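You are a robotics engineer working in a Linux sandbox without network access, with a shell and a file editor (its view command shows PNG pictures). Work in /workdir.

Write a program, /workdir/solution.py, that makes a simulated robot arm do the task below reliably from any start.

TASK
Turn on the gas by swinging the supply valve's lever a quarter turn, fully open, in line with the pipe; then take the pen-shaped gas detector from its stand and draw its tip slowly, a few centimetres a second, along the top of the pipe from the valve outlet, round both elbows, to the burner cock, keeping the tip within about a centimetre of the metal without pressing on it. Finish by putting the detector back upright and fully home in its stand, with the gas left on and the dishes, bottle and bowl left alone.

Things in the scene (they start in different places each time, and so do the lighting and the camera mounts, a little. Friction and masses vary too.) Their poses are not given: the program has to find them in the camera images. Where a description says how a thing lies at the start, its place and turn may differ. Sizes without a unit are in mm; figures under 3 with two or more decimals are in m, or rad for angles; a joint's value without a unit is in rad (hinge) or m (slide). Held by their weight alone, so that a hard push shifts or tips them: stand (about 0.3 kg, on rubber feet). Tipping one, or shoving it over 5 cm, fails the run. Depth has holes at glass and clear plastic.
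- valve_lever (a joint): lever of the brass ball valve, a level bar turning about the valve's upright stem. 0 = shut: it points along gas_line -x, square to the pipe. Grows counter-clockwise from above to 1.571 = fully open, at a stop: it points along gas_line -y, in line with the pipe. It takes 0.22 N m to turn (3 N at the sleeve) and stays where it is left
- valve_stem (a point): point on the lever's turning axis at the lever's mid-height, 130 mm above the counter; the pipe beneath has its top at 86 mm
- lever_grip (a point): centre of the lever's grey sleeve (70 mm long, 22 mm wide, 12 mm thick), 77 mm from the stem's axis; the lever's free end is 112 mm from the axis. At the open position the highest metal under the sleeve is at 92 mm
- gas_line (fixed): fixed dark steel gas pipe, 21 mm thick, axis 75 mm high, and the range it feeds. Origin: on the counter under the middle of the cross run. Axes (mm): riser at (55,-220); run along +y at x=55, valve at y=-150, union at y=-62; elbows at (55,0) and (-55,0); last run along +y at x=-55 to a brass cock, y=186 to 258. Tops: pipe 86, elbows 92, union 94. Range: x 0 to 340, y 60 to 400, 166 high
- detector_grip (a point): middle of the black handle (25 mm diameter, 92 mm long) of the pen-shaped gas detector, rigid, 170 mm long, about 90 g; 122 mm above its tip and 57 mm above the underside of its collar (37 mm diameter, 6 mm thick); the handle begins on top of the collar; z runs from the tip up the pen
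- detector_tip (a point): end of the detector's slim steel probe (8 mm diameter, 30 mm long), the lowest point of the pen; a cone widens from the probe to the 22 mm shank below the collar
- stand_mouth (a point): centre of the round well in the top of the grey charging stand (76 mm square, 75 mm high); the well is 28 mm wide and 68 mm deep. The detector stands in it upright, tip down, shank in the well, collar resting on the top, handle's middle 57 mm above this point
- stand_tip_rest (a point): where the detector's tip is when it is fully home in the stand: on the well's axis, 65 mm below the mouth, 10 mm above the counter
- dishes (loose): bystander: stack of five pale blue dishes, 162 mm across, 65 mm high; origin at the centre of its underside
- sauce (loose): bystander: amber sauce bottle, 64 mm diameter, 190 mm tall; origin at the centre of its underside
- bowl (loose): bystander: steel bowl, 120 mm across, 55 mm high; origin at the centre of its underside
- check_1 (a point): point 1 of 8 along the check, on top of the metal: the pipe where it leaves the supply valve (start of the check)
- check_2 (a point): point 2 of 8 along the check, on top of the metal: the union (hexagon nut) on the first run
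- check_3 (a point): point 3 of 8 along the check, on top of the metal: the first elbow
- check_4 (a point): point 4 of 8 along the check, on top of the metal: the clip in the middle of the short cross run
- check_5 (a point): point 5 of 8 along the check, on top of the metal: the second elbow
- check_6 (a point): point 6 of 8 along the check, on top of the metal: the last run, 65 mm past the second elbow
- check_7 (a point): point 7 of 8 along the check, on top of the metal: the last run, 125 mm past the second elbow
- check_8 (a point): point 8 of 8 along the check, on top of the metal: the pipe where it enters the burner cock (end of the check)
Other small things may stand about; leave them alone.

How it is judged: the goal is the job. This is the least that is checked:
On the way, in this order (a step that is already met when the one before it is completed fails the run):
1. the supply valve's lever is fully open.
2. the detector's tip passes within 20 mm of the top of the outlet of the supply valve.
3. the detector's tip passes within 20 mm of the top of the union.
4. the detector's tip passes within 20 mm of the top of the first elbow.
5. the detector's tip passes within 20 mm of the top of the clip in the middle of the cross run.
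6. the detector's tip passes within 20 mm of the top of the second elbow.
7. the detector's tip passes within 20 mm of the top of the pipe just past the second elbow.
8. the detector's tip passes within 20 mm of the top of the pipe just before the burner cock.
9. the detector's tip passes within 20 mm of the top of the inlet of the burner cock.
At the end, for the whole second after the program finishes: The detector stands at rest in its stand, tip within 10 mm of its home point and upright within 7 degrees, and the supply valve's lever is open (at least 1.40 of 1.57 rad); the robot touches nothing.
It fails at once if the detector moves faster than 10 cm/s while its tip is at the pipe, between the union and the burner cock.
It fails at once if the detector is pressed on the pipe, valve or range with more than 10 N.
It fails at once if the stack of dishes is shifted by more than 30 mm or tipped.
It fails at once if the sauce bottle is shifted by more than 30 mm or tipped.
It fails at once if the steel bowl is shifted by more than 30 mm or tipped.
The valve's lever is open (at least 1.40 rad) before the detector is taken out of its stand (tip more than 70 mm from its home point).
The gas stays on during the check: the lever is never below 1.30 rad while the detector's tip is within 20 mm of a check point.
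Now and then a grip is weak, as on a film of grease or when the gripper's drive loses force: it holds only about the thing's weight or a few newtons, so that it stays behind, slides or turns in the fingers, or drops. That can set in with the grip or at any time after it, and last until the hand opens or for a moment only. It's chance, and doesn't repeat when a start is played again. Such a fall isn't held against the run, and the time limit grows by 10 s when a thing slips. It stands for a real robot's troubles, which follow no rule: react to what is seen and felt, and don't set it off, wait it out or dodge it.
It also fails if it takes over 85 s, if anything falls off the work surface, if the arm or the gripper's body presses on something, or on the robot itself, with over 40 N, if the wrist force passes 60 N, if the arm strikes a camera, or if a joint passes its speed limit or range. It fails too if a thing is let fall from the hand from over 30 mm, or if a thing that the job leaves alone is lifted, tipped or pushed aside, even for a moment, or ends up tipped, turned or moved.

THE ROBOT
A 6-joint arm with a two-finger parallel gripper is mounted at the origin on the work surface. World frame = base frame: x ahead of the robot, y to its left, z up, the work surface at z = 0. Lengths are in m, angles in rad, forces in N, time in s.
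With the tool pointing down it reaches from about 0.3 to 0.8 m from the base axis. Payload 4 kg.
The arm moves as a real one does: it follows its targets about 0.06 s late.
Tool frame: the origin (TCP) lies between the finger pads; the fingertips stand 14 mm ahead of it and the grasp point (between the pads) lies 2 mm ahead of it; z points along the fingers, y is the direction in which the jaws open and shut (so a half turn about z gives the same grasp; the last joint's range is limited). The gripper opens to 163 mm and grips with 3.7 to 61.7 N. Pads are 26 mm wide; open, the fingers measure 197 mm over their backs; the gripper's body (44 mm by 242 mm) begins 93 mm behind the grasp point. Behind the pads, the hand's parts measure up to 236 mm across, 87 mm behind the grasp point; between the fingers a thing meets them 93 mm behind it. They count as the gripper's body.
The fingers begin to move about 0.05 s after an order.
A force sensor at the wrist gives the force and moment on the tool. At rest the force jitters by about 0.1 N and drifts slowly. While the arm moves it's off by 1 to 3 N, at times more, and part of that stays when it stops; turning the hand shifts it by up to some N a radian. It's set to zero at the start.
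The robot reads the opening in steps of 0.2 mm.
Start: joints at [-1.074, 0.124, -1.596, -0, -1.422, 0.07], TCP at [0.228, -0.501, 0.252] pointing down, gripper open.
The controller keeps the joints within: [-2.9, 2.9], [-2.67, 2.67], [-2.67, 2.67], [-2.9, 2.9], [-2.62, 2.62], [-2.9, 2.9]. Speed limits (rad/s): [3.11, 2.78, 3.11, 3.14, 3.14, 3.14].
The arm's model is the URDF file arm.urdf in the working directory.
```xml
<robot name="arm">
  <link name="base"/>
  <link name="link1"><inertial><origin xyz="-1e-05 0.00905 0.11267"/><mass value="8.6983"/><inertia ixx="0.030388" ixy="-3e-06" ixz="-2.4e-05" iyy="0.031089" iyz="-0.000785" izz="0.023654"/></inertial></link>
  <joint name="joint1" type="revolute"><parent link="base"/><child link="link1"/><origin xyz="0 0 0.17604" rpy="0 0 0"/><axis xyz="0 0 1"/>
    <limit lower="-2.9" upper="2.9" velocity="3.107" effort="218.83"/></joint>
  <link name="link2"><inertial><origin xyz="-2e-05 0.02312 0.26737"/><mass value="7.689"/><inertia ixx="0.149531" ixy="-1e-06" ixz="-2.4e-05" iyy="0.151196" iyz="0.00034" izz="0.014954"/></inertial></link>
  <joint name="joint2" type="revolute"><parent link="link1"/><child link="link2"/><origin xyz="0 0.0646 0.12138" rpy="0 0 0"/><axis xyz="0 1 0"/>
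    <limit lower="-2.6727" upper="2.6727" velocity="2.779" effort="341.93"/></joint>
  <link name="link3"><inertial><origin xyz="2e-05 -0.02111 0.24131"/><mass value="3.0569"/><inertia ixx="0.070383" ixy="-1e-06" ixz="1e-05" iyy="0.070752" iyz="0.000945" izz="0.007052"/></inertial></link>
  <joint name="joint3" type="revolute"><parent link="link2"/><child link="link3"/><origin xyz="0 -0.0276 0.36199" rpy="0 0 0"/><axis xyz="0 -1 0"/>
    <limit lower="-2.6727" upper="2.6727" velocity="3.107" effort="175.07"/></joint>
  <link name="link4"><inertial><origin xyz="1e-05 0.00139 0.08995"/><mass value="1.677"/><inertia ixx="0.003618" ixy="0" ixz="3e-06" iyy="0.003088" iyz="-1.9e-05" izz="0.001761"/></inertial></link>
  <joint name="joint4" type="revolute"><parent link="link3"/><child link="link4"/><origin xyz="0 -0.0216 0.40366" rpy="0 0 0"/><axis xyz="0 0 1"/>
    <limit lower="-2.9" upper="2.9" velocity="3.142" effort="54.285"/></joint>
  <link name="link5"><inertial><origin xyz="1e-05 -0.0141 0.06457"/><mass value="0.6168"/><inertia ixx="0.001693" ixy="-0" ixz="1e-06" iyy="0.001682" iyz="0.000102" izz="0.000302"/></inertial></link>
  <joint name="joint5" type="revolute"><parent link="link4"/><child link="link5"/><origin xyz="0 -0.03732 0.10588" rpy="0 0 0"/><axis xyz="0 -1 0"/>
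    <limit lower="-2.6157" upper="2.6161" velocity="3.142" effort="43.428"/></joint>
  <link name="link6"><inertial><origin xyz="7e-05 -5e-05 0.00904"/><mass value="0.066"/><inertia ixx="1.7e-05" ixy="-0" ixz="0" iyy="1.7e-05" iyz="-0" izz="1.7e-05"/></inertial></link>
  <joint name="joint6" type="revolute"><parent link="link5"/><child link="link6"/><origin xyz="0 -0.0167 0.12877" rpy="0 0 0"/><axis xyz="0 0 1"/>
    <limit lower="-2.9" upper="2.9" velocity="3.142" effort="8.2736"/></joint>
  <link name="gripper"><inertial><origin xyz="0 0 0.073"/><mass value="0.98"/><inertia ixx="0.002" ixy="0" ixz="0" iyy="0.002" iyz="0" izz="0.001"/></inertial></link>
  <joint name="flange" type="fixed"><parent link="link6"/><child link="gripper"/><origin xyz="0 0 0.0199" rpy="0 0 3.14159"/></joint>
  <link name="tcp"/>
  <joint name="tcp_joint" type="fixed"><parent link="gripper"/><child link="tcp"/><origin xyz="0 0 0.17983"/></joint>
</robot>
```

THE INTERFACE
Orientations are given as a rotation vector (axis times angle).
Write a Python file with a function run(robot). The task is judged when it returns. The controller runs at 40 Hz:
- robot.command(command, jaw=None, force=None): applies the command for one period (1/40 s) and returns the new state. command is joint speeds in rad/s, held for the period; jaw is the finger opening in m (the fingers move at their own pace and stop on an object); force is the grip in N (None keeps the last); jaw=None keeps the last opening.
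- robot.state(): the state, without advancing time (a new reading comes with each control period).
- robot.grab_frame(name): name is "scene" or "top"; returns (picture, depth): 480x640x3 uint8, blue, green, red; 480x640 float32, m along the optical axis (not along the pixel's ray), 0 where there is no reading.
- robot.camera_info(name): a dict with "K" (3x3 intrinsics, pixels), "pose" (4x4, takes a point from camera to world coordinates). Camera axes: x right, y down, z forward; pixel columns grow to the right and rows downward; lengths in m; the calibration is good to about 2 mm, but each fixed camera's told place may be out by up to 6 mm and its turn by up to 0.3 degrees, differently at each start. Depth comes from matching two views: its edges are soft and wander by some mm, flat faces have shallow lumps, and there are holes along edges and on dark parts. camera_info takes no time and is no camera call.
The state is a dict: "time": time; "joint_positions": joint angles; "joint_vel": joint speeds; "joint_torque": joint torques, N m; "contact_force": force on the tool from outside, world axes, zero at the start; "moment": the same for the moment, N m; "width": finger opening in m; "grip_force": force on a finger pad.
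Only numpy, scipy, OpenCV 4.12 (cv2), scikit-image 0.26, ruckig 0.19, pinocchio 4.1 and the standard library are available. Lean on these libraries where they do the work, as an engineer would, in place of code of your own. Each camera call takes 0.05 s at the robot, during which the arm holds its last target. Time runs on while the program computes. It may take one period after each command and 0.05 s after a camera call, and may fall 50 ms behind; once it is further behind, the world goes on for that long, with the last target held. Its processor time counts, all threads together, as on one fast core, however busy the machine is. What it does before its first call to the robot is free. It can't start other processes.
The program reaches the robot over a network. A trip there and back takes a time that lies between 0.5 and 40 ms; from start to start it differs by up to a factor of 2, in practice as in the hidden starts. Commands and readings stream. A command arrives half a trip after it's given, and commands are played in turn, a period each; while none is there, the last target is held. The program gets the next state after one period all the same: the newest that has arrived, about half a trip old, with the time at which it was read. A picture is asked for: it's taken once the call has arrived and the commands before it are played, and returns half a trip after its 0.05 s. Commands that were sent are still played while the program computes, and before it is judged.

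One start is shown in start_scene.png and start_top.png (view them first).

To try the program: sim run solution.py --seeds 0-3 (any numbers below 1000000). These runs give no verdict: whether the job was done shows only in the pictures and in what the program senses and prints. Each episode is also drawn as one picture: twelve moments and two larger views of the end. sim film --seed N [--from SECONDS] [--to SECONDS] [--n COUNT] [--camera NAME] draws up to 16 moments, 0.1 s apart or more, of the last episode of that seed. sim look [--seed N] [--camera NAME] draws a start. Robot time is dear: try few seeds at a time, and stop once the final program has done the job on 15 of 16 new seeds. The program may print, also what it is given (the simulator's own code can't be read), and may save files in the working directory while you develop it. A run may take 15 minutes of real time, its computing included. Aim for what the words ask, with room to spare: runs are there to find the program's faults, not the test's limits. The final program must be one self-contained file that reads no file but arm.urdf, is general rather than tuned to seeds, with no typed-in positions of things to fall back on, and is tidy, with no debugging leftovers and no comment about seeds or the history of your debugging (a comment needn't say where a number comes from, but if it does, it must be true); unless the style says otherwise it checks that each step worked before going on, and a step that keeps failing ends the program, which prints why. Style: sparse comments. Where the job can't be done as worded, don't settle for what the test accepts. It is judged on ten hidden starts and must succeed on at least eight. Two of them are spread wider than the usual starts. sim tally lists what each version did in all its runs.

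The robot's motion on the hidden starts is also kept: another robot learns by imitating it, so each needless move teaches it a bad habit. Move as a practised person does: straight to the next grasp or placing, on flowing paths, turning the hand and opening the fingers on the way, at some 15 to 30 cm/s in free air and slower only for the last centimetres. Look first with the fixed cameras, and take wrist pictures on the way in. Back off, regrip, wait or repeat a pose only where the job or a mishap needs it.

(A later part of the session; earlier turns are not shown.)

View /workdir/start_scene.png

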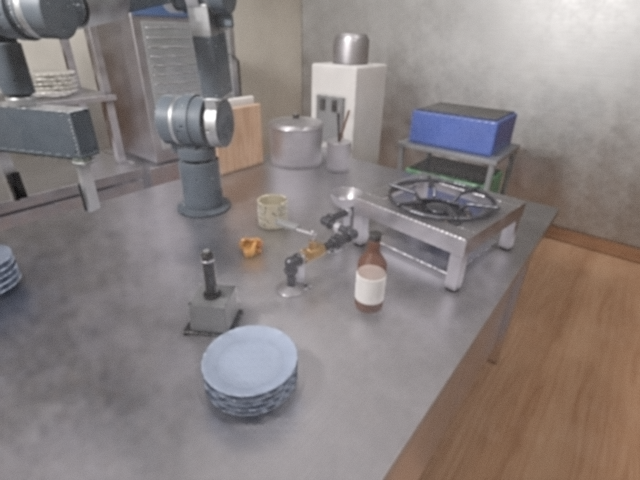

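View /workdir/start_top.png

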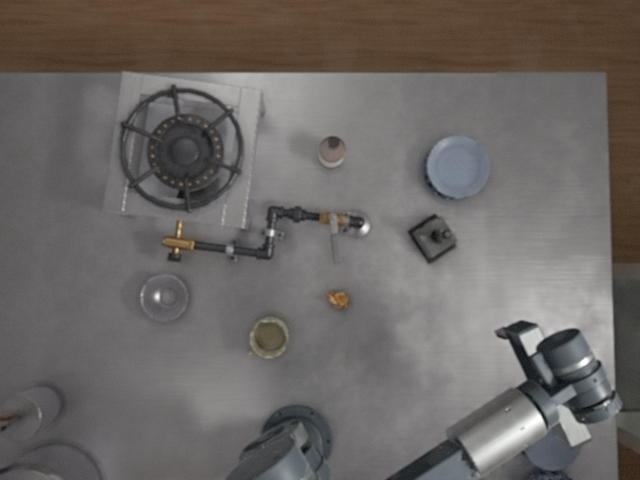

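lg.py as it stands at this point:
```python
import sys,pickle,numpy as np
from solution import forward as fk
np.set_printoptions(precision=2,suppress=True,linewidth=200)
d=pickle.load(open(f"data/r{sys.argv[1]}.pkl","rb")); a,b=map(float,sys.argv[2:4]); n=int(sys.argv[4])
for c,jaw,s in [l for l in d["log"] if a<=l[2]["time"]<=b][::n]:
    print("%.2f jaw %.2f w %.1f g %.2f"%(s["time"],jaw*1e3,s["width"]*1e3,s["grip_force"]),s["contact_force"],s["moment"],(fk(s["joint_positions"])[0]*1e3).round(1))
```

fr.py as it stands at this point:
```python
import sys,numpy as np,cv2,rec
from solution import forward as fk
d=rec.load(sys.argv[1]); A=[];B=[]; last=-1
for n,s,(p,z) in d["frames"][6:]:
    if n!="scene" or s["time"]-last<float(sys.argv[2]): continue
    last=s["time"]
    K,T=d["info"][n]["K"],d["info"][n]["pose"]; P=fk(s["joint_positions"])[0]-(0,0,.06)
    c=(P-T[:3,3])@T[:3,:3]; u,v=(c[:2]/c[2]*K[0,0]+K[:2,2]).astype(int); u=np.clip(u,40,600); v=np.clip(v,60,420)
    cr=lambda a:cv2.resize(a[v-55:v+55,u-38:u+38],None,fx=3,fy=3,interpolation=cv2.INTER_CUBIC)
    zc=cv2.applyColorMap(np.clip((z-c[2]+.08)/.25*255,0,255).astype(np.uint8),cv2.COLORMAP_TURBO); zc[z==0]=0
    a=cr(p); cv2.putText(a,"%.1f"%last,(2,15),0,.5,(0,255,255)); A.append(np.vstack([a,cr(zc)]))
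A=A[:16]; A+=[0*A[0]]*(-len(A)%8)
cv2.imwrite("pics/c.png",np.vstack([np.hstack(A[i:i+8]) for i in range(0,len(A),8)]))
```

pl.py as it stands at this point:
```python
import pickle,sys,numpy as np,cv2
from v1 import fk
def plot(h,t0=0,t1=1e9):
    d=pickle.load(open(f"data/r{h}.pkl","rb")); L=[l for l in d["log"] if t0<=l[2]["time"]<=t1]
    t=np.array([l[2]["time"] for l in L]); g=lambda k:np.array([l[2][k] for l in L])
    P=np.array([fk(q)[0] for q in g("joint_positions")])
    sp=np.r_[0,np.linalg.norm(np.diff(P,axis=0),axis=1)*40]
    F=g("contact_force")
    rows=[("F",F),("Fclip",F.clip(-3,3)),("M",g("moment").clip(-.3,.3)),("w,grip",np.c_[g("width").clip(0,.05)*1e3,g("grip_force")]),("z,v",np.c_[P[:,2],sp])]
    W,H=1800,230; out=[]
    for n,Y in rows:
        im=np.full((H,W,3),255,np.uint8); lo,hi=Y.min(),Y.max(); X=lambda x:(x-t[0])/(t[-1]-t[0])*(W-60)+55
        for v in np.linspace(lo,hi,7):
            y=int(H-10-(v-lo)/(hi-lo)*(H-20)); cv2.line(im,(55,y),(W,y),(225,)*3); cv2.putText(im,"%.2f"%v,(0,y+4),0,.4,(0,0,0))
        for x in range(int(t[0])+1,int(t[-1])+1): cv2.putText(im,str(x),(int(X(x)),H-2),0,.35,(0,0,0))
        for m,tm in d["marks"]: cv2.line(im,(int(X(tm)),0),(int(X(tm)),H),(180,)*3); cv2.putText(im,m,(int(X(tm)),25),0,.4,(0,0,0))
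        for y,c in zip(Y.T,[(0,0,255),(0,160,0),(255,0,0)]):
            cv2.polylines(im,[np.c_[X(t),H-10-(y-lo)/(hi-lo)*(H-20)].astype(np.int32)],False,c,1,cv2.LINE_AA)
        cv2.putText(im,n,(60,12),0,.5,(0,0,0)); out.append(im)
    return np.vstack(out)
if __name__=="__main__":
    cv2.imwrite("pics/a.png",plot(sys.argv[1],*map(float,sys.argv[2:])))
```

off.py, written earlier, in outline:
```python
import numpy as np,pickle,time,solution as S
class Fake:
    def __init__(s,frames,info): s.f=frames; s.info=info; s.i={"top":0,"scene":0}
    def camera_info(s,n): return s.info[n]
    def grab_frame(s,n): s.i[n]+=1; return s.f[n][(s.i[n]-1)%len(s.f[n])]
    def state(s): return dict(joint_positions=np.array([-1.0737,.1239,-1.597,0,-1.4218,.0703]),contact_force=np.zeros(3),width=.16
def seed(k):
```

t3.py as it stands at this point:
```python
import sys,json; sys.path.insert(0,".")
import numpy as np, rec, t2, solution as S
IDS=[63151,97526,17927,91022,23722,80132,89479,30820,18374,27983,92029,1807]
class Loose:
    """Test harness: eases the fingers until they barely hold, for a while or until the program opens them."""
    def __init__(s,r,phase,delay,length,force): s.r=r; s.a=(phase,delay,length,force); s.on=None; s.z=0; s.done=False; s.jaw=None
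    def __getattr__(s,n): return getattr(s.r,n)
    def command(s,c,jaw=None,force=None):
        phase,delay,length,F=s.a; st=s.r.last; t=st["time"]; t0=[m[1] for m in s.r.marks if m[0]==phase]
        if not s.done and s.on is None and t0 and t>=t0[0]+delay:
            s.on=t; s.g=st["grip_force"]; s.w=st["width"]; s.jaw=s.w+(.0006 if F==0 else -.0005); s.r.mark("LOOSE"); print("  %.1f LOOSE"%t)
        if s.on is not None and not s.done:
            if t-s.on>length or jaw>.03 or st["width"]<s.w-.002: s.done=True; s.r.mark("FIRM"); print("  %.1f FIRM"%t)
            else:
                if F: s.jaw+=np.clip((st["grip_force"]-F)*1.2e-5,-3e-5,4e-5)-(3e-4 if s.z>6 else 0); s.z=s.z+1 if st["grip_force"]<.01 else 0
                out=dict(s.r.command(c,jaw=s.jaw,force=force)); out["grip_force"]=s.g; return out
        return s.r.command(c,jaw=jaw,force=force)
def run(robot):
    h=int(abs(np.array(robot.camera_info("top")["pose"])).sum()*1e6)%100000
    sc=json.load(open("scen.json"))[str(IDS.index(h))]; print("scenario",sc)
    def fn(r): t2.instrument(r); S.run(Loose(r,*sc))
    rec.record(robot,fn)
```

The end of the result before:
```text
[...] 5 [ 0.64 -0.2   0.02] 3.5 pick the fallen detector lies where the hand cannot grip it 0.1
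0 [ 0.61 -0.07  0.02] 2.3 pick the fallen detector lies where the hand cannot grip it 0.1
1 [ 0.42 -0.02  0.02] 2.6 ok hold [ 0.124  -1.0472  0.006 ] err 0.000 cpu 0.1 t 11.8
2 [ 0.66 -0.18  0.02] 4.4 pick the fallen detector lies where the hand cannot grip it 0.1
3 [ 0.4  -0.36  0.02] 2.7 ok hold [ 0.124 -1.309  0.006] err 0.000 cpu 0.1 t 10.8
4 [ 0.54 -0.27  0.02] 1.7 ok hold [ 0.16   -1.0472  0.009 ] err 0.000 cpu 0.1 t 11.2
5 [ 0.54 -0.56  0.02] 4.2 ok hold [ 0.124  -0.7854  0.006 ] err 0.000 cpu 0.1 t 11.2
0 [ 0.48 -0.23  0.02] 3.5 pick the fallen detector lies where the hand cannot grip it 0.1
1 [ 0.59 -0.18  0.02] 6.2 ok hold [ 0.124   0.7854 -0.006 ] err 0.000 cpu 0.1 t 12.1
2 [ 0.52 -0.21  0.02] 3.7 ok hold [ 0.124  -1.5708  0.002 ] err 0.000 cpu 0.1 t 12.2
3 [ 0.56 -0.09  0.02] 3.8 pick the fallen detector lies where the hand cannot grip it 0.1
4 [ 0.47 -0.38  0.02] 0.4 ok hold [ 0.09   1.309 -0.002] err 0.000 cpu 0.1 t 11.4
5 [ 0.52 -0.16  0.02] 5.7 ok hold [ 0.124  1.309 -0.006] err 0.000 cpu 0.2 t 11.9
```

```bash
cd /workdir; python - <<'E'
s=open("t3.py").read()
i=s.index("                if F: s.jaw+="); j=s.index("                out=dict")
s=s[:i]+'''                if F:
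                    g=st["grip_force"]; s.z=s.z+1 if g<.01 else 0
                    s.jaw+=np.clip((g-F)*(1.0e-5 if g>F else 3e-5),-3e-5,6e-5)-(3e-4 if s.z>8 else 0)
'''+s[j:]
s=s.replace("else -.0005)","else -.0002)")
open("t3.py","w").write(s)
E
echo '{"7":["trace",1.6,0.4,0],"3":["trace",11.5,0.13,0],"2":["trace",10,99,0.45]}' > scen.json; for k in 7 3 2; do sim run t3.py --seeds $k | sed 's/np.float64//g' | cut -c1-200; done
```

```text
seed 7: ran (65.56 s, 1.87 s of it while the program computed)
  peaks (forces smoothed over 0.04 s; joint_speed as a share of its limit): {'wrist_N': 25.35, 'joint_speed': 0.44}
  printed:
    scenario ['trace', 1.6, 0.4, 0]
      0.0 lever_angle 0.09483815827237775
      6.3 turn_lever True
      10.5 LOOSE
      10.9 FIRM
    the detector is not in the hand
      11.6 is_home False
      15.0 is_home False
      15.0 find_fallen (array([ 0.359, -0.135,  0.021]), array([-0.289, -0.956,  0.042]))
      25.0 see_hold Hold(reach=(0.1139683232476027), tilt=(-1.2558626280725362), offset=(0.01177436490282408))
    the detector has caught on the stand
      27.3 see_hold Hold(reach=(0.11412150293955983), tilt=(-1.2493426716040554), offset=(0.01133731822382819))
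    the detector has caught on the stand
      30.2 see_hold Hold(reach=(0.11419809174927438), tilt=(-1.27288705245258), offset=(0.012094400333148346))
    the detector has caught on the stand
      33.0 see_hold Hold(reach=(0.1142668637375598), tilt=(-1.2610703794518896), offset=(0.01123019306584685))
      37.9 is_home True
      42.5 see_hold Hold(reach=(0.11679772766015523), tilt=(-0.0050546940958458575), offset=(0.0012116531094165683))
      63.5 is_home True
      63.5 lever_angle 1.5590443724892717
    done: gas on, pipe checked, detector home
    rec 30820 t 63.5167 [('lever_angle', 0.0), ('open_valve', 0.95), ('turn_lever', 3.8), ('take', 6.325), ('trace', 8.9), ('LOOSE', 10.5), ('FIRM', 10.9), ('is_home', 11.55), ('park', 11.55), ('is_ho
seed 7 drawn, picture: /workdir/pics/film_23_7.png
1 run
seed 3: ran (39.94 s, 0.75 s of it while the program computed)
  peaks (forces smoothed over 0.04 s; joint_speed as a share of its limit): {'wrist_N': 21.51, 'joint_speed': 0.43}
  printed:
    scenario ['trace', 11.5, 0.13, 0]
      0.0 lever_angle 0.061004957156261995
      6.5 turn_lever True
      12.2 see_hold Hold(reach=(0.11925344816457506), tilt=(0.009103712453307877), offset=(0.0005800695043400795))
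      20.9 LOOSE
      21.0 FIRM
      21.2 see_hold Hold(reach=(0.13211452624441897), tilt=(0.017482964044020388), offset=(0.002254230915135316))
      21.3 see_hold Hold(reach=(0.12912452047807474), tilt=(-0.008577695958926213), offset=(-0.000566212564495282))
    the detector's tip has met the pipe
      22.4 see_hold Hold(reach=(0.13345313167291856), tilt=(0.0027555027528022302), offset=(0.00011326666624473126))
      29.6 see_hold Hold(reach=(0.11945339418221833), tilt=(-0.17927865835864532), offset=(0.009023630138779378))
      29.7 see_hold Hold(reach=(0.13466721945181048), tilt=(-0.06363882550857786), offset=(0.007737751300422938))
      34.2 see_hold Hold(reach=(0.13608545869266828), tilt=(-0.04430164870341968), offset=(0.003776482031171209))
      38.0 is_home True
      38.0 lever_angle 1.5745964210833514
    done: gas on, pipe checked, detector home
    rec 91022 t 38.0 [('lever_angle', 0.0), ('open_valve', 0.8333), ('turn_lever', 4.0583), ('take', 6.5333), ('trace', 9.3833), ('see_hold', 12.1083), ('LOOSE', 20.8833), ('FIRM', 21.0333), ('see_hol
seed 3 drawn, picture: /workdir/pics/film_24_3.png
1 run
seed 2: ran (28.15 s, 0.97 s of it while the program computed)
  peaks (forces smoothed over 0.04 s; joint_speed as a share of its limit): {'wrist_N': 21.51, 'joint_speed': 0.43}
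  printed:
    scenario ['trace', 10, 99, 0.45]
      0.0 lever_angle 0.15703971809389447
      6.3 turn_lever True
      11.3 see_hold Hold(reach=(0.1245880455809443), tilt=(-0.028980648037992607), offset=(0.003732013269715413))
      18.9 LOOSE
      19.4 see_hold Hold(reach=(0.14154034143404015), tilt=(0.012994853843830478), offset=(0.0022034034032072914))
      19.6 see_hold Hold(reach=(0.13944237963316575), tilt=(0.017990594014008043), offset=(0.0027702665645989487))
    the detector's tip has met the pipe
      20.6 see_hold Hold(reach=(0.13081037807163734), tilt=0.0, offset=0.0)
      21.0 FIRM
    the detector stays behind; gripping it anew
    the detector is not in the hand
      21.6 is_home False
      25.5 is_home False
      25.5 find_fallen (array([0.616, 0.098, 0.027]), array([-0.244, -0.965,  0.098]))
    stopped: the fallen detector lies where the hand cannot grip it
    rec 17927 t 25.4917 [('lever_angle', 0.0), ('open_valve', 0.775), ('turn_lever', 3.875), ('take', 6.275), ('trace', 8.875), ('see_hold', 11.275), ('LOOSE', 18.875), ('see_hold', 19.325), ('see_hol
seed 2 drawn, picture: /workdir/pics/film_25_2.png
1 run
```

```bash
cd /workdir; python lg.py 17927 18.85 21.2 2; python fr.py 17927 0.1; cp pics/c.png pics/d.png; python fr.py 30820 1.0; python pl.py 30820 15 38
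```

View /workdir/pics/d.png

View /workdir/pics/c.png

View /workdir/pics/a.png

View /workdir/pics/film_23_7.png

```text
18.85 jaw 0.00 w 24.6 g 6.00 [ 0.39  0.37 -1.45] [0.01 0.01 0.  ] [609.1  54.5 220.7]
18.90 jaw 24.45 w 24.6 g 6.00 [ 0.04  0.29 -1.53] [0. 0. 0.] [607.7  54.8 220.9]
18.95 jaw 24.56 w 24.6 g 6.00 [ 0.06  0.75 -1.48] [-0.01  0.01  0.01] [606.2  55.2 221.2]
19.00 jaw 24.67 w 24.6 g 6.00 [-0.13  0.39 -1.85] [-0.    0.01  0.01] [604.8  55.5 221.6]
19.05 jaw 24.78 w 24.6 g 6.00 [-0.6   0.18 -1.57] [ 0.01  0.01 -0.01] [603.4  55.8 221.9]
19.10 jaw 24.89 w 24.6 g 3.22 [-0.1  -0.04 -1.4 ] [-0.    0.01  0.  ] [602.   56.1 222.3]
19.15 jaw 24.92 w 24.8 g 0.00 [-0.07  0.    0.07] [-0.    0.01 -0.  ] [600.6  56.4 222.6]
19.20 jaw 24.90 w 24.8 g 0.00 [-0.52 -0.13 -0.01] [0. 0. 0.] [599.2  56.7 223. ]
19.25 jaw 24.87 w 24.8 g 0.00 [-0.24 -0.12  0.14] [-0.  0. -0.] [597.8  57.1 223.3]
19.30 jaw 24.85 w 24.8 g 0.40 [ 0.37 -0.05 -0.17] [-0.01 -0.03  0.  ] [596.4  57.4 223.5]
19.35 jaw 24.85 w 24.8 g 1.68 [ 0.15 -0.31 -0.79] [-0.03 -0.14  0.  ] [594.9  57.7 223.5]
19.40 jaw 24.88 w 24.8 g 4.14 [ 0.72 -0.07 -0.77] [-0.07 -0.33  0.  ] [593.7  58.  223.6]
19.54 jaw 24.96 w 25.1 g 4.00 [ 1.25  0.2  -1.27] [-0.08 -0.37  0.  ] [593.2  58.  223.7]
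19.92 jaw 25.03 w 25.1 g 2.54 [0.11 0.17 4.04] [-0.01 -0.11 -0.  ] [593.3  58.1 223.3]
19.97 jaw 25.07 w 25.1 g 2.36 [0.15 0.22 3.02] [-0.01 -0.09  0.  ] [593.4  58.1 223.3]
20.02 jaw 25.11 w 25.1 g 1.90 [-0.1  0.2  3. ] [-0.01 -0.05  0.  ] [593.5  58.1 223.4]
20.07 jaw 25.13 w 25.1 g 1.13 [-0.01  0.24  0.99] [-0.    0.01  0.  ] [593.7  58.1 223.4]
20.12 jaw 25.14 w 25.1 g 0.70 [ 0.16  0.19 -1.71] [-0.01 -0.02  0.  ] [594.   58.2 223.9]
20.17 jaw 25.15 w 25.1 g 0.42 [-0.48 -0.24 -1.44] [-0.02  0.01  0.  ] [594.3  58.2 225.3]
20.22 jaw 25.13 w 25.1 g 0.00 [-0.25  0.4  -0.83] [-0.    0.03  0.01] [595.3  58.4 227.7]
20.27 jaw 25.11 w 25.1 g 0.00 [-0.07  0.81 -0.54] [ 0. -0.  0.] [596.8  58.6 230.6]
20.32 jaw 25.08 w 25.1 g 0.00 [0.1  0.09 0.48] [ 0.02 -0.   -0.  ] [598.4  58.8 233.5]
20.37 jaw 25.05 w 25.1 g 0.00 [-0.55  0.09 -0.42] [ 0.01  0.01 -0.01] [599.6  58.5 236.1]
20.42 jaw 25.03 w 25.1 g 0.00 [-0.56  0.01  0.09] [-0.    0.01 -0.01] [600.6  58.1 238.4]
20.47 jaw 24.40 w 25.1 g 0.00 [-0.36  0.57  0.23] [-0.01 -0.01 -0.  ] [601.5  57.5 240.5]
20.52 jaw 23.77 w 25.1 g 0.00 [-0.58 -0.01 -0.31] [-0.  0.  0.] [602.4  57.  242.4]
20.57 jaw 23.15 w 24.6 g 0.00 [ 0.04 -0.13 -0.44] [-0.   -0.01 -0.  ] [603.2  56.7 243.6]
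20.62 jaw 22.52 w 24.1 g 0.00 [ 0.06  0.21 -0.  ] [-0.   -0.01  0.  ] [603.4  56.4 243.9]
20.99 jaw 21.89 w 22.3 g 0.00 [-0.37 -0.   -0.38] [-0. -0.  0.] [603.3  56.1 243.9]
21.04 jaw 0.00 w 22.3 g 0.00 [-0.25  0.34 -0.15] [ 0. -0.  0.] [603.3  56.1 243.9]
21.09 jaw 0.00 w 21.8 g 0.00 [-0.28  0.39 -0.19] [ 0.01 -0.    0.  ] [603.3  56.1 243.9]
21.14 jaw 0.00 w 16.5 g 0.00 [-0.27  0.22 -0.34] [-0.    0.01  0.  ] [603.2  56.1 243.7]
21.19 jaw 0.00 w 8.4 g 0.00 [-0.42  0.2  -0.15] [ 0.01  0.01 -0.  ] [603.   56.  243.5]
```

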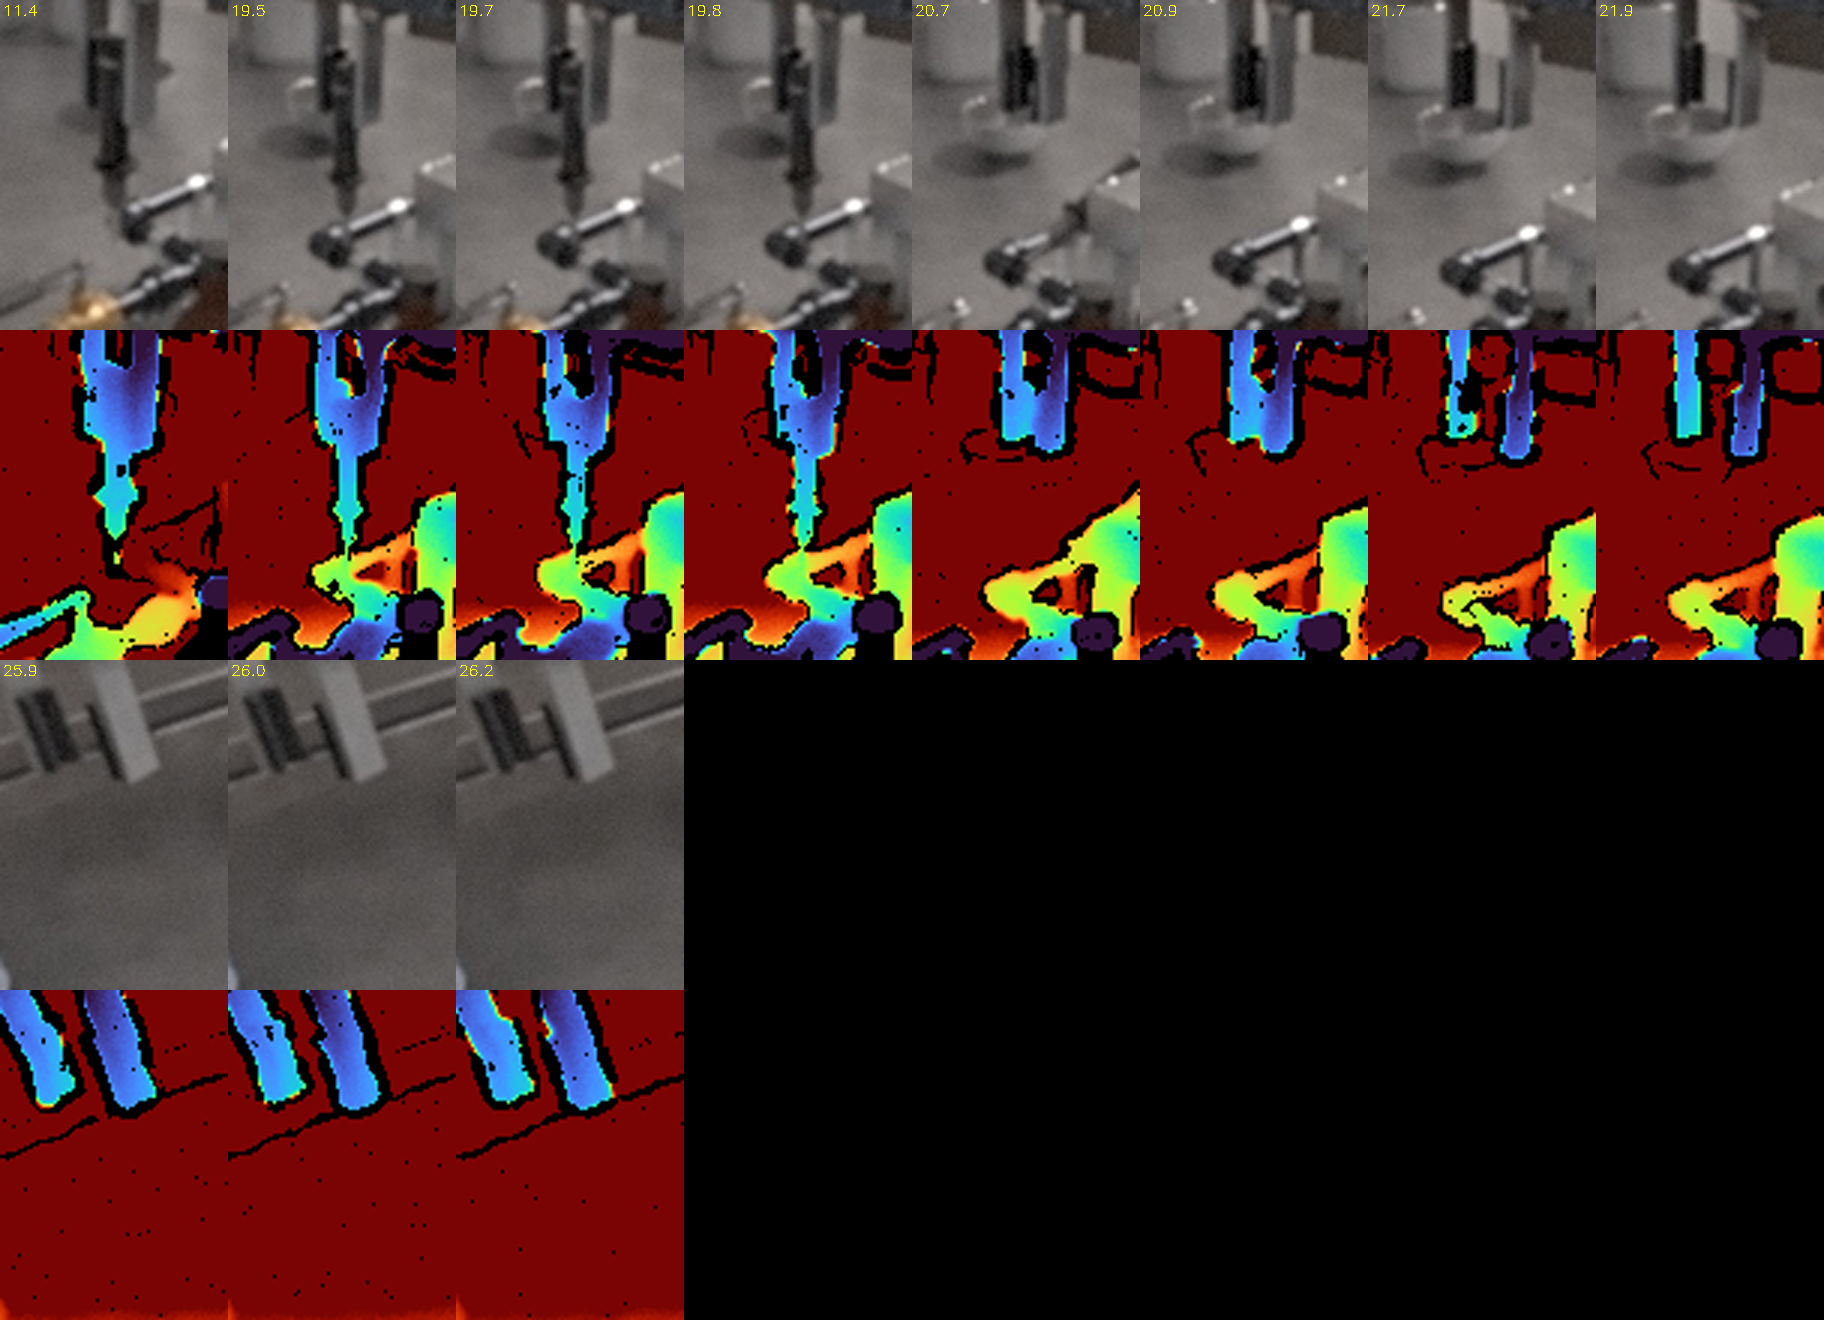

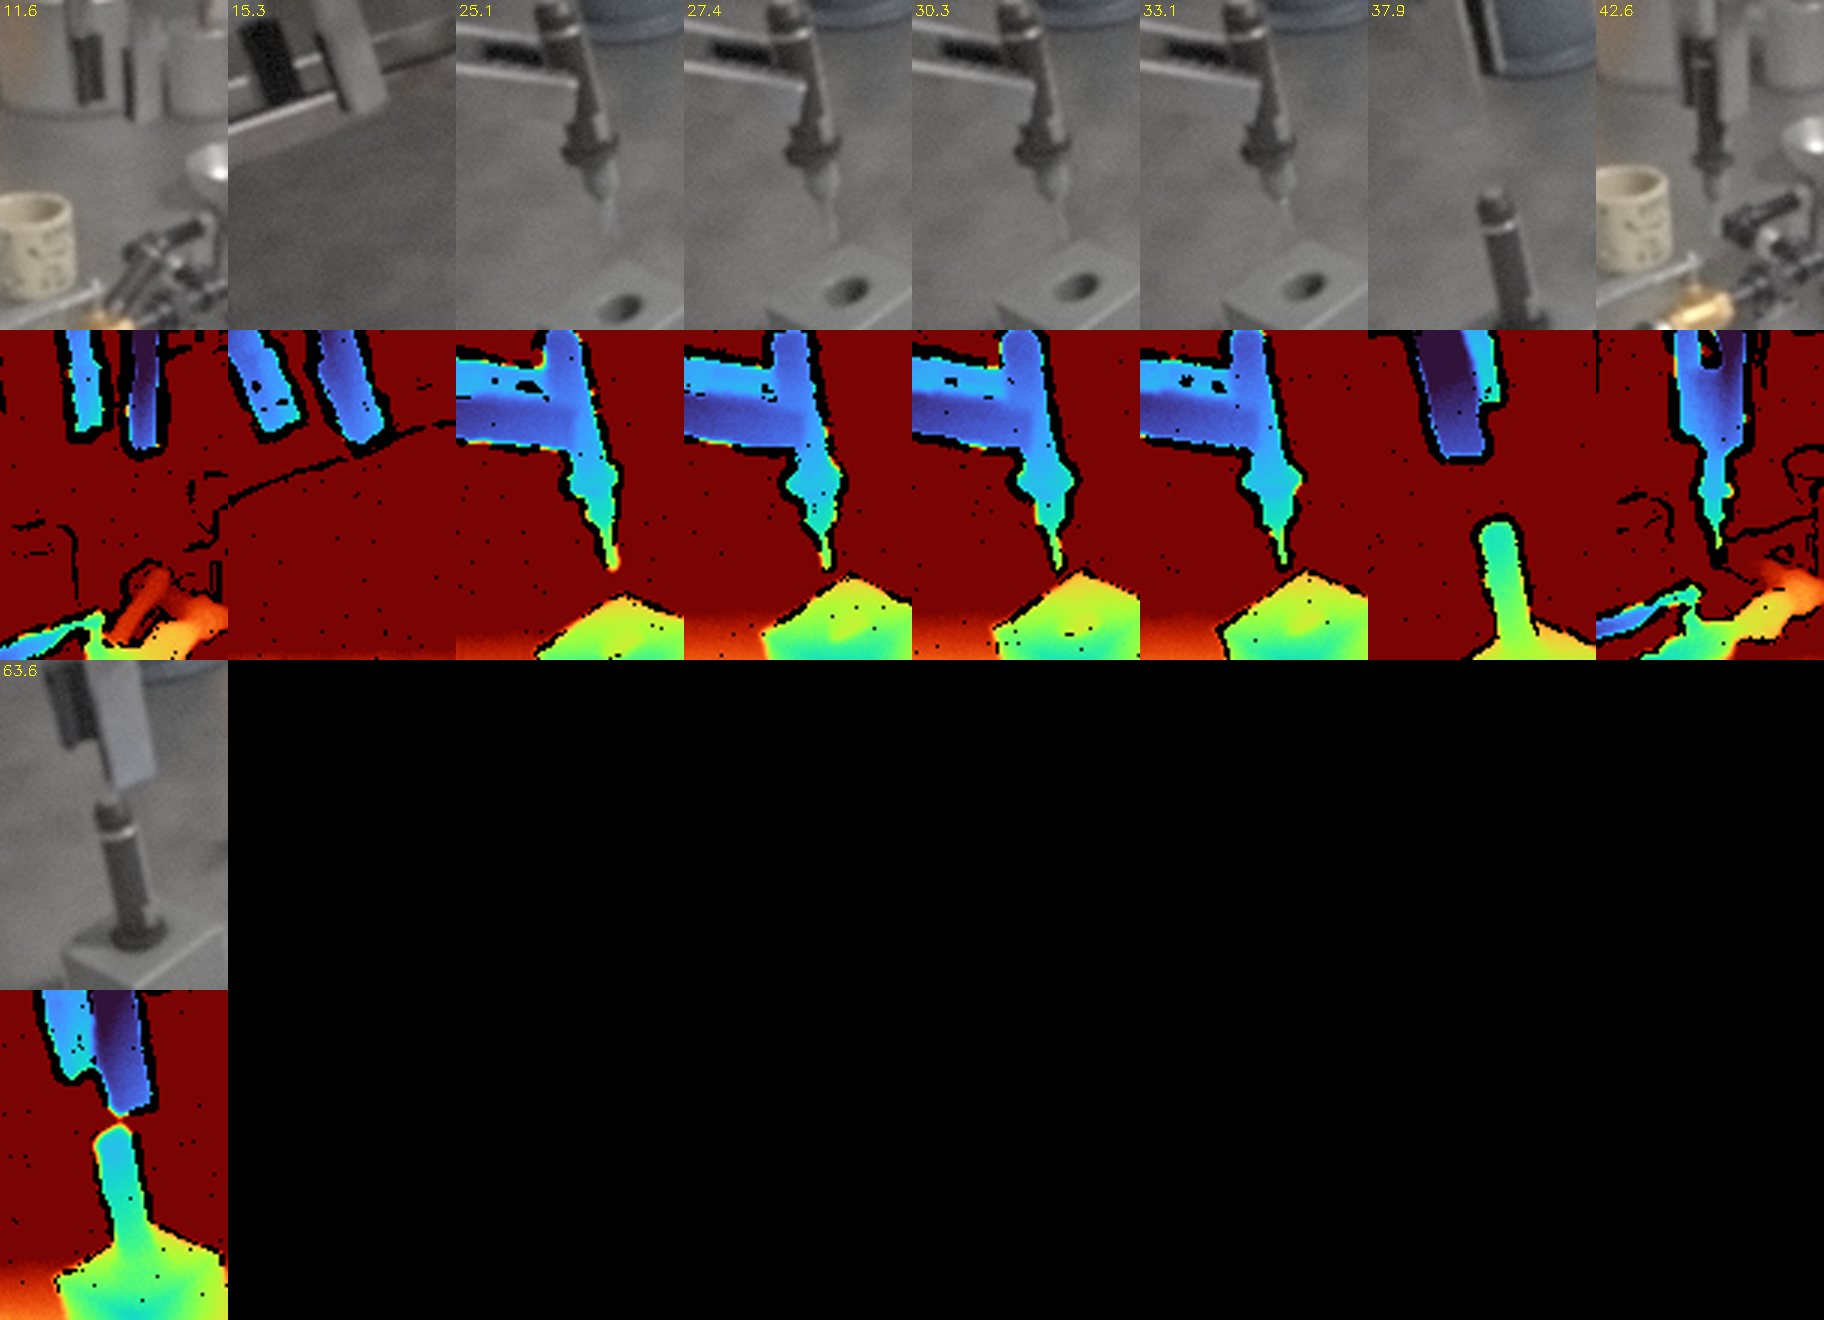

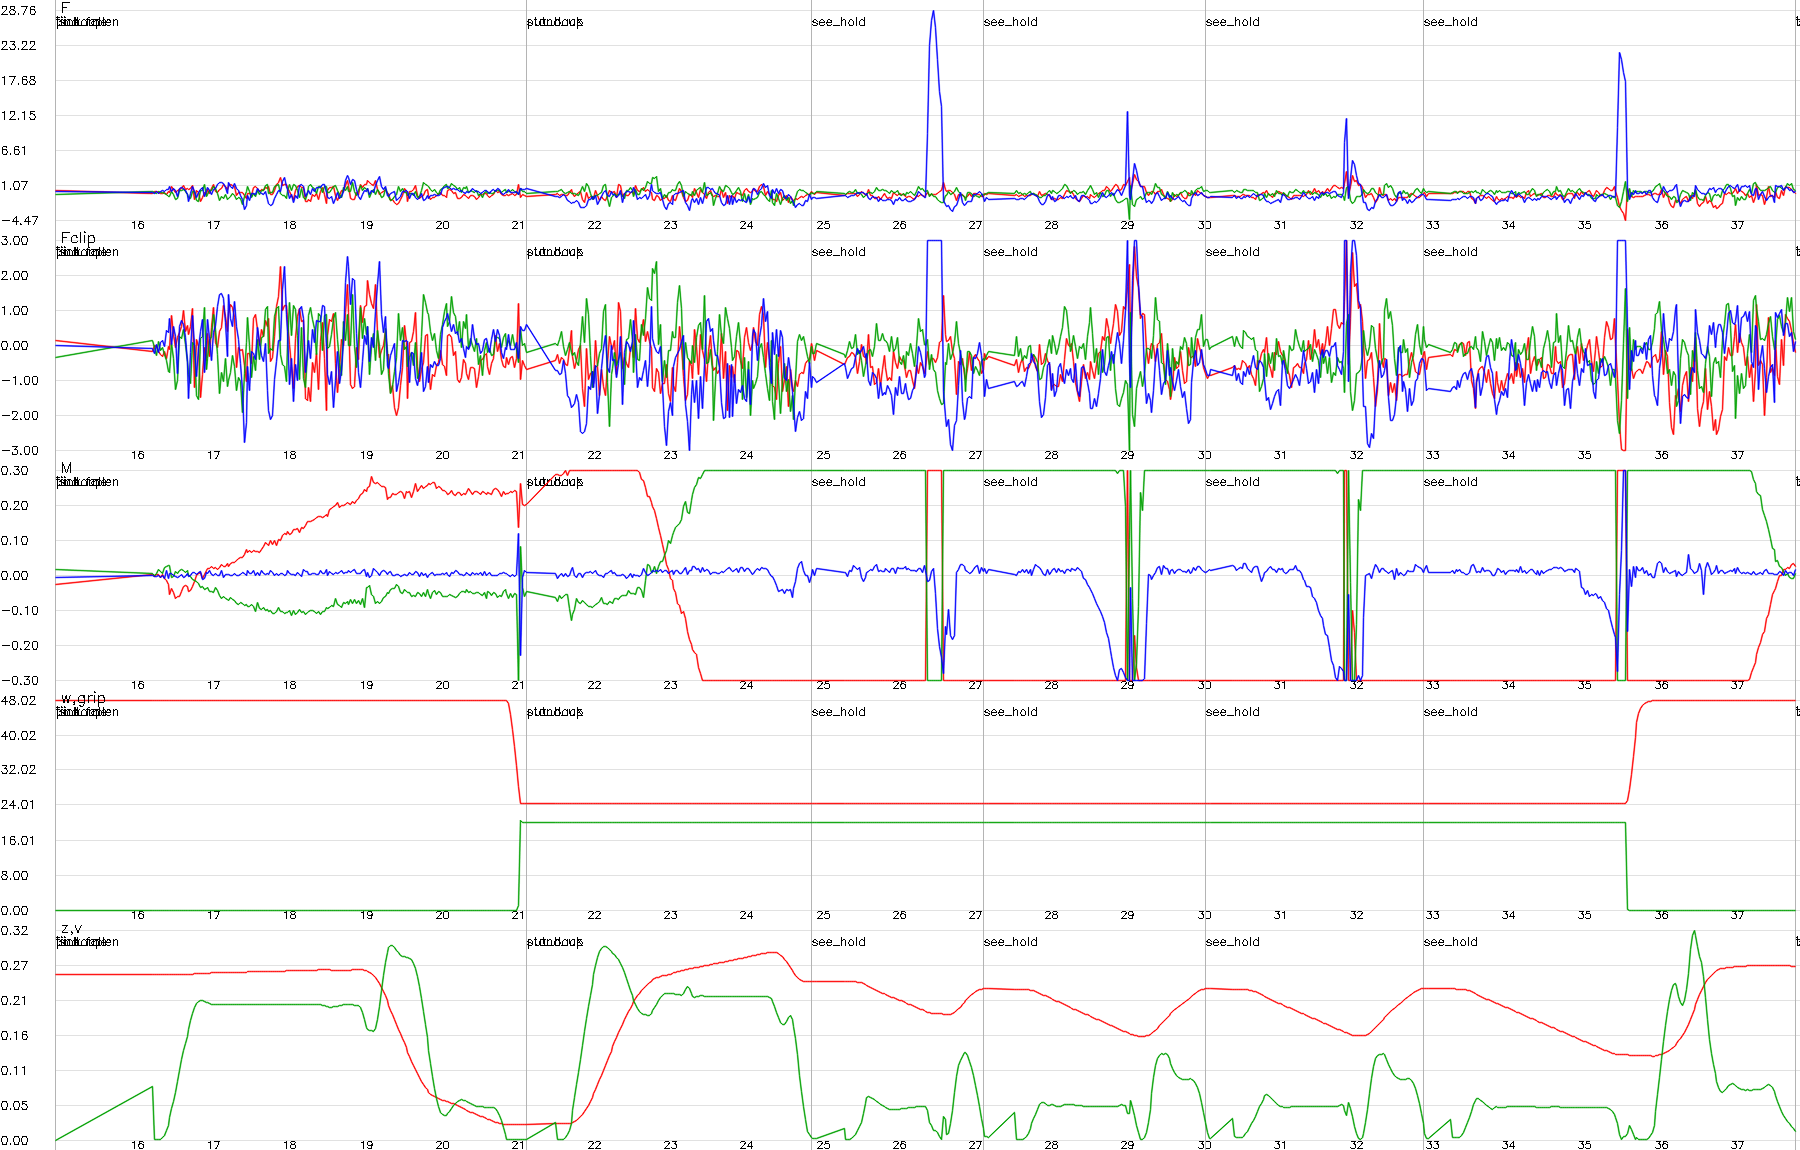

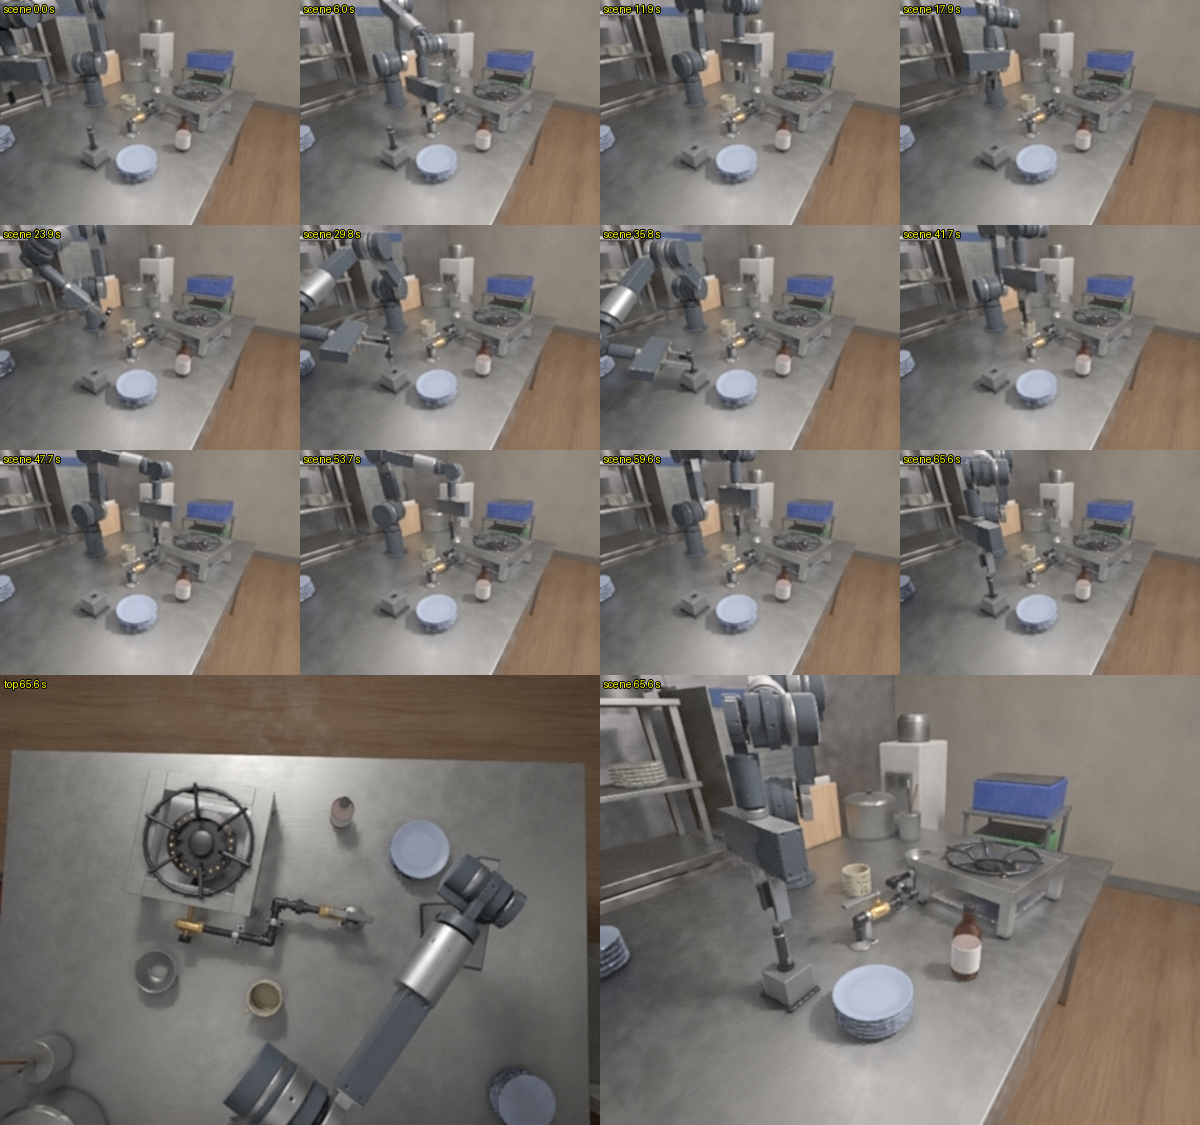

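```bash
cd /workdir; cat > o5.py <<'E'
from off import *
d,f=recd(30820); j=S.Job(f); print(j.home,j.stand)
F=[x for x in d["frames"][6:] if x[0]=="scene"]
for i in range(0,len(F)-2,1):
    if F[i+2][1]["time"]-F[i][1]["time"]>.3: continue
    c=j.side; c.depths=[x[2][1] for x in F[i:i+3]]; c.depth=np.sort(c.depths,0)[1]; st=F[i][1]; p,R=S.forward(st["joint_positions"])
    print("%.1f"%st["time"],"stand",S.stand_top(c,j.home),"handle",S.handle_axis(c,j.home),"tcp",p)
    if 24<st["time"]<34:
        def pose(x): return x[:3].T,S.unit(np.c_[x[3],x[4],-np.ones_like(x[3])])
        x,e=S.maximise(lambda x:c.pen_evidence(*pose(x),(p,R)),[*j.home[:2],.12,0,0],[.03,.03,.03,.2,.2],60)
        t,dd=pose(x[:,None]); print("   free",x,e,"tool",(t[0]-p)@R,dd[0]@R, R[:,1])
for l in d["log"]:
    if 35.3<l[2]["time"]<35.6 or 40<l[2]["time"]<40.1: print(l[2]["time"],S.forward(l[2]["joint_positions"])[0])
E
python o5.py
```

```text
[ 0.5129 -0.4182  0.01  ] [ 0.5247 -0.4252  0.0746]
11.6 stand [ 0.5181 -0.4203  0.0743] handle None tcp [ 0.5192 -0.0756  0.2876]
15.3 stand [ 0.5185 -0.4206  0.0743] handle None tcp [ 0.2269 -0.5005  0.2527]
15.4 stand [ 0.5188 -0.4208  0.0742] handle None tcp [ 0.227  -0.5007  0.2529]
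15.5 stand [ 0.5185 -0.4207  0.0742] handle None tcp [ 0.2271 -0.5008  0.253 ]
15.7 stand [ 0.5182 -0.4203  0.0741] handle None tcp [ 0.2271 -0.5008  0.2527]
25.1 stand [ 0.5184 -0.4204  0.0741] handle None tcp [ 0.5004 -0.4202  0.2409]
   free [ 0.5082 -0.4058  0.1244  0.0308  0.0189] 0.6102850981100553 tool [-0.1084 -0.0051  0.0455] [-0.9557  0.0051  0.2943] [ 0.708  -0.7062  0.0034]
27.4 stand [ 0.5156 -0.4198  0.0743] handle [ 0.4966 -0.4091] tcp [ 0.4986 -0.4217  0.2302]
   free [ 0.5028 -0.4115  0.1121  0.0051 -0.0104] 0.6159820384060888 tool [-0.109  -0.0045  0.0465] [-0.9514  0.0088  0.3077] [ 0.7074 -0.7068  0.0021]
30.3 stand [ 0.5116 -0.4172  0.0739] handle [ 0.4972 -0.4078] tcp [ 0.498  -0.4221  0.2306]
   free [ 0.5036 -0.4132  0.1126  0.0125 -0.0204] 0.6249203754451577 tool [-0.1089 -0.0027  0.0464] [-0.9519  0.0205  0.3057] [ 0.7071 -0.7071  0.0027]
33.1 stand [ 0.5074 -0.4152  0.074 ] handle [ 0.4945 -0.4081] tcp [ 0.4938 -0.4203  0.2308]
   free [ 0.4979 -0.4097  0.1141 -0.0039 -0.004 ] 0.615456734256406 tool [-0.1076 -0.0049  0.0462] [-0.9521 -0.0024  0.3057] [ 0.7075 -0.7067  0.0025]
37.9 stand [ 0.5133 -0.4192  0.0746] handle [ 0.4998 -0.4119] tcp [ 0.5049 -0.4149  0.2632]
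63.6 stand [ 0.5122 -0.4191  0.0743] handle [ 0.5011 -0.4124] tcp [ 0.5053 -0.4131  0.2242]
35.325 [ 0.4966 -0.4215  0.1382]
35.35 [ 0.4966 -0.4215  0.137 ]
35.375 [ 0.4966 -0.4215  0.1357]
35.4 [ 0.4966 -0.4215  0.1345]
35.425 [ 0.4966 -0.4215  0.1334]
35.45 [ 0.4966 -0.4215  0.1323]
35.475 [ 0.4966 -0.4215  0.1313]
35.5 [ 0.4966 -0.4214  0.1304]
35.525 [ 0.4966 -0.4214  0.1298]
35.55 [ 0.4966 -0.4215  0.1296]
35.575 [ 0.4966 -0.4215  0.1296]
40.0083 [ 0.505  -0.413   0.1344]
40.0333 [ 0.505  -0.413   0.1344]
40.0583 [ 0.505  -0.413   0.1344]
40.0833 [ 0.505  -0.413   0.1344]
```

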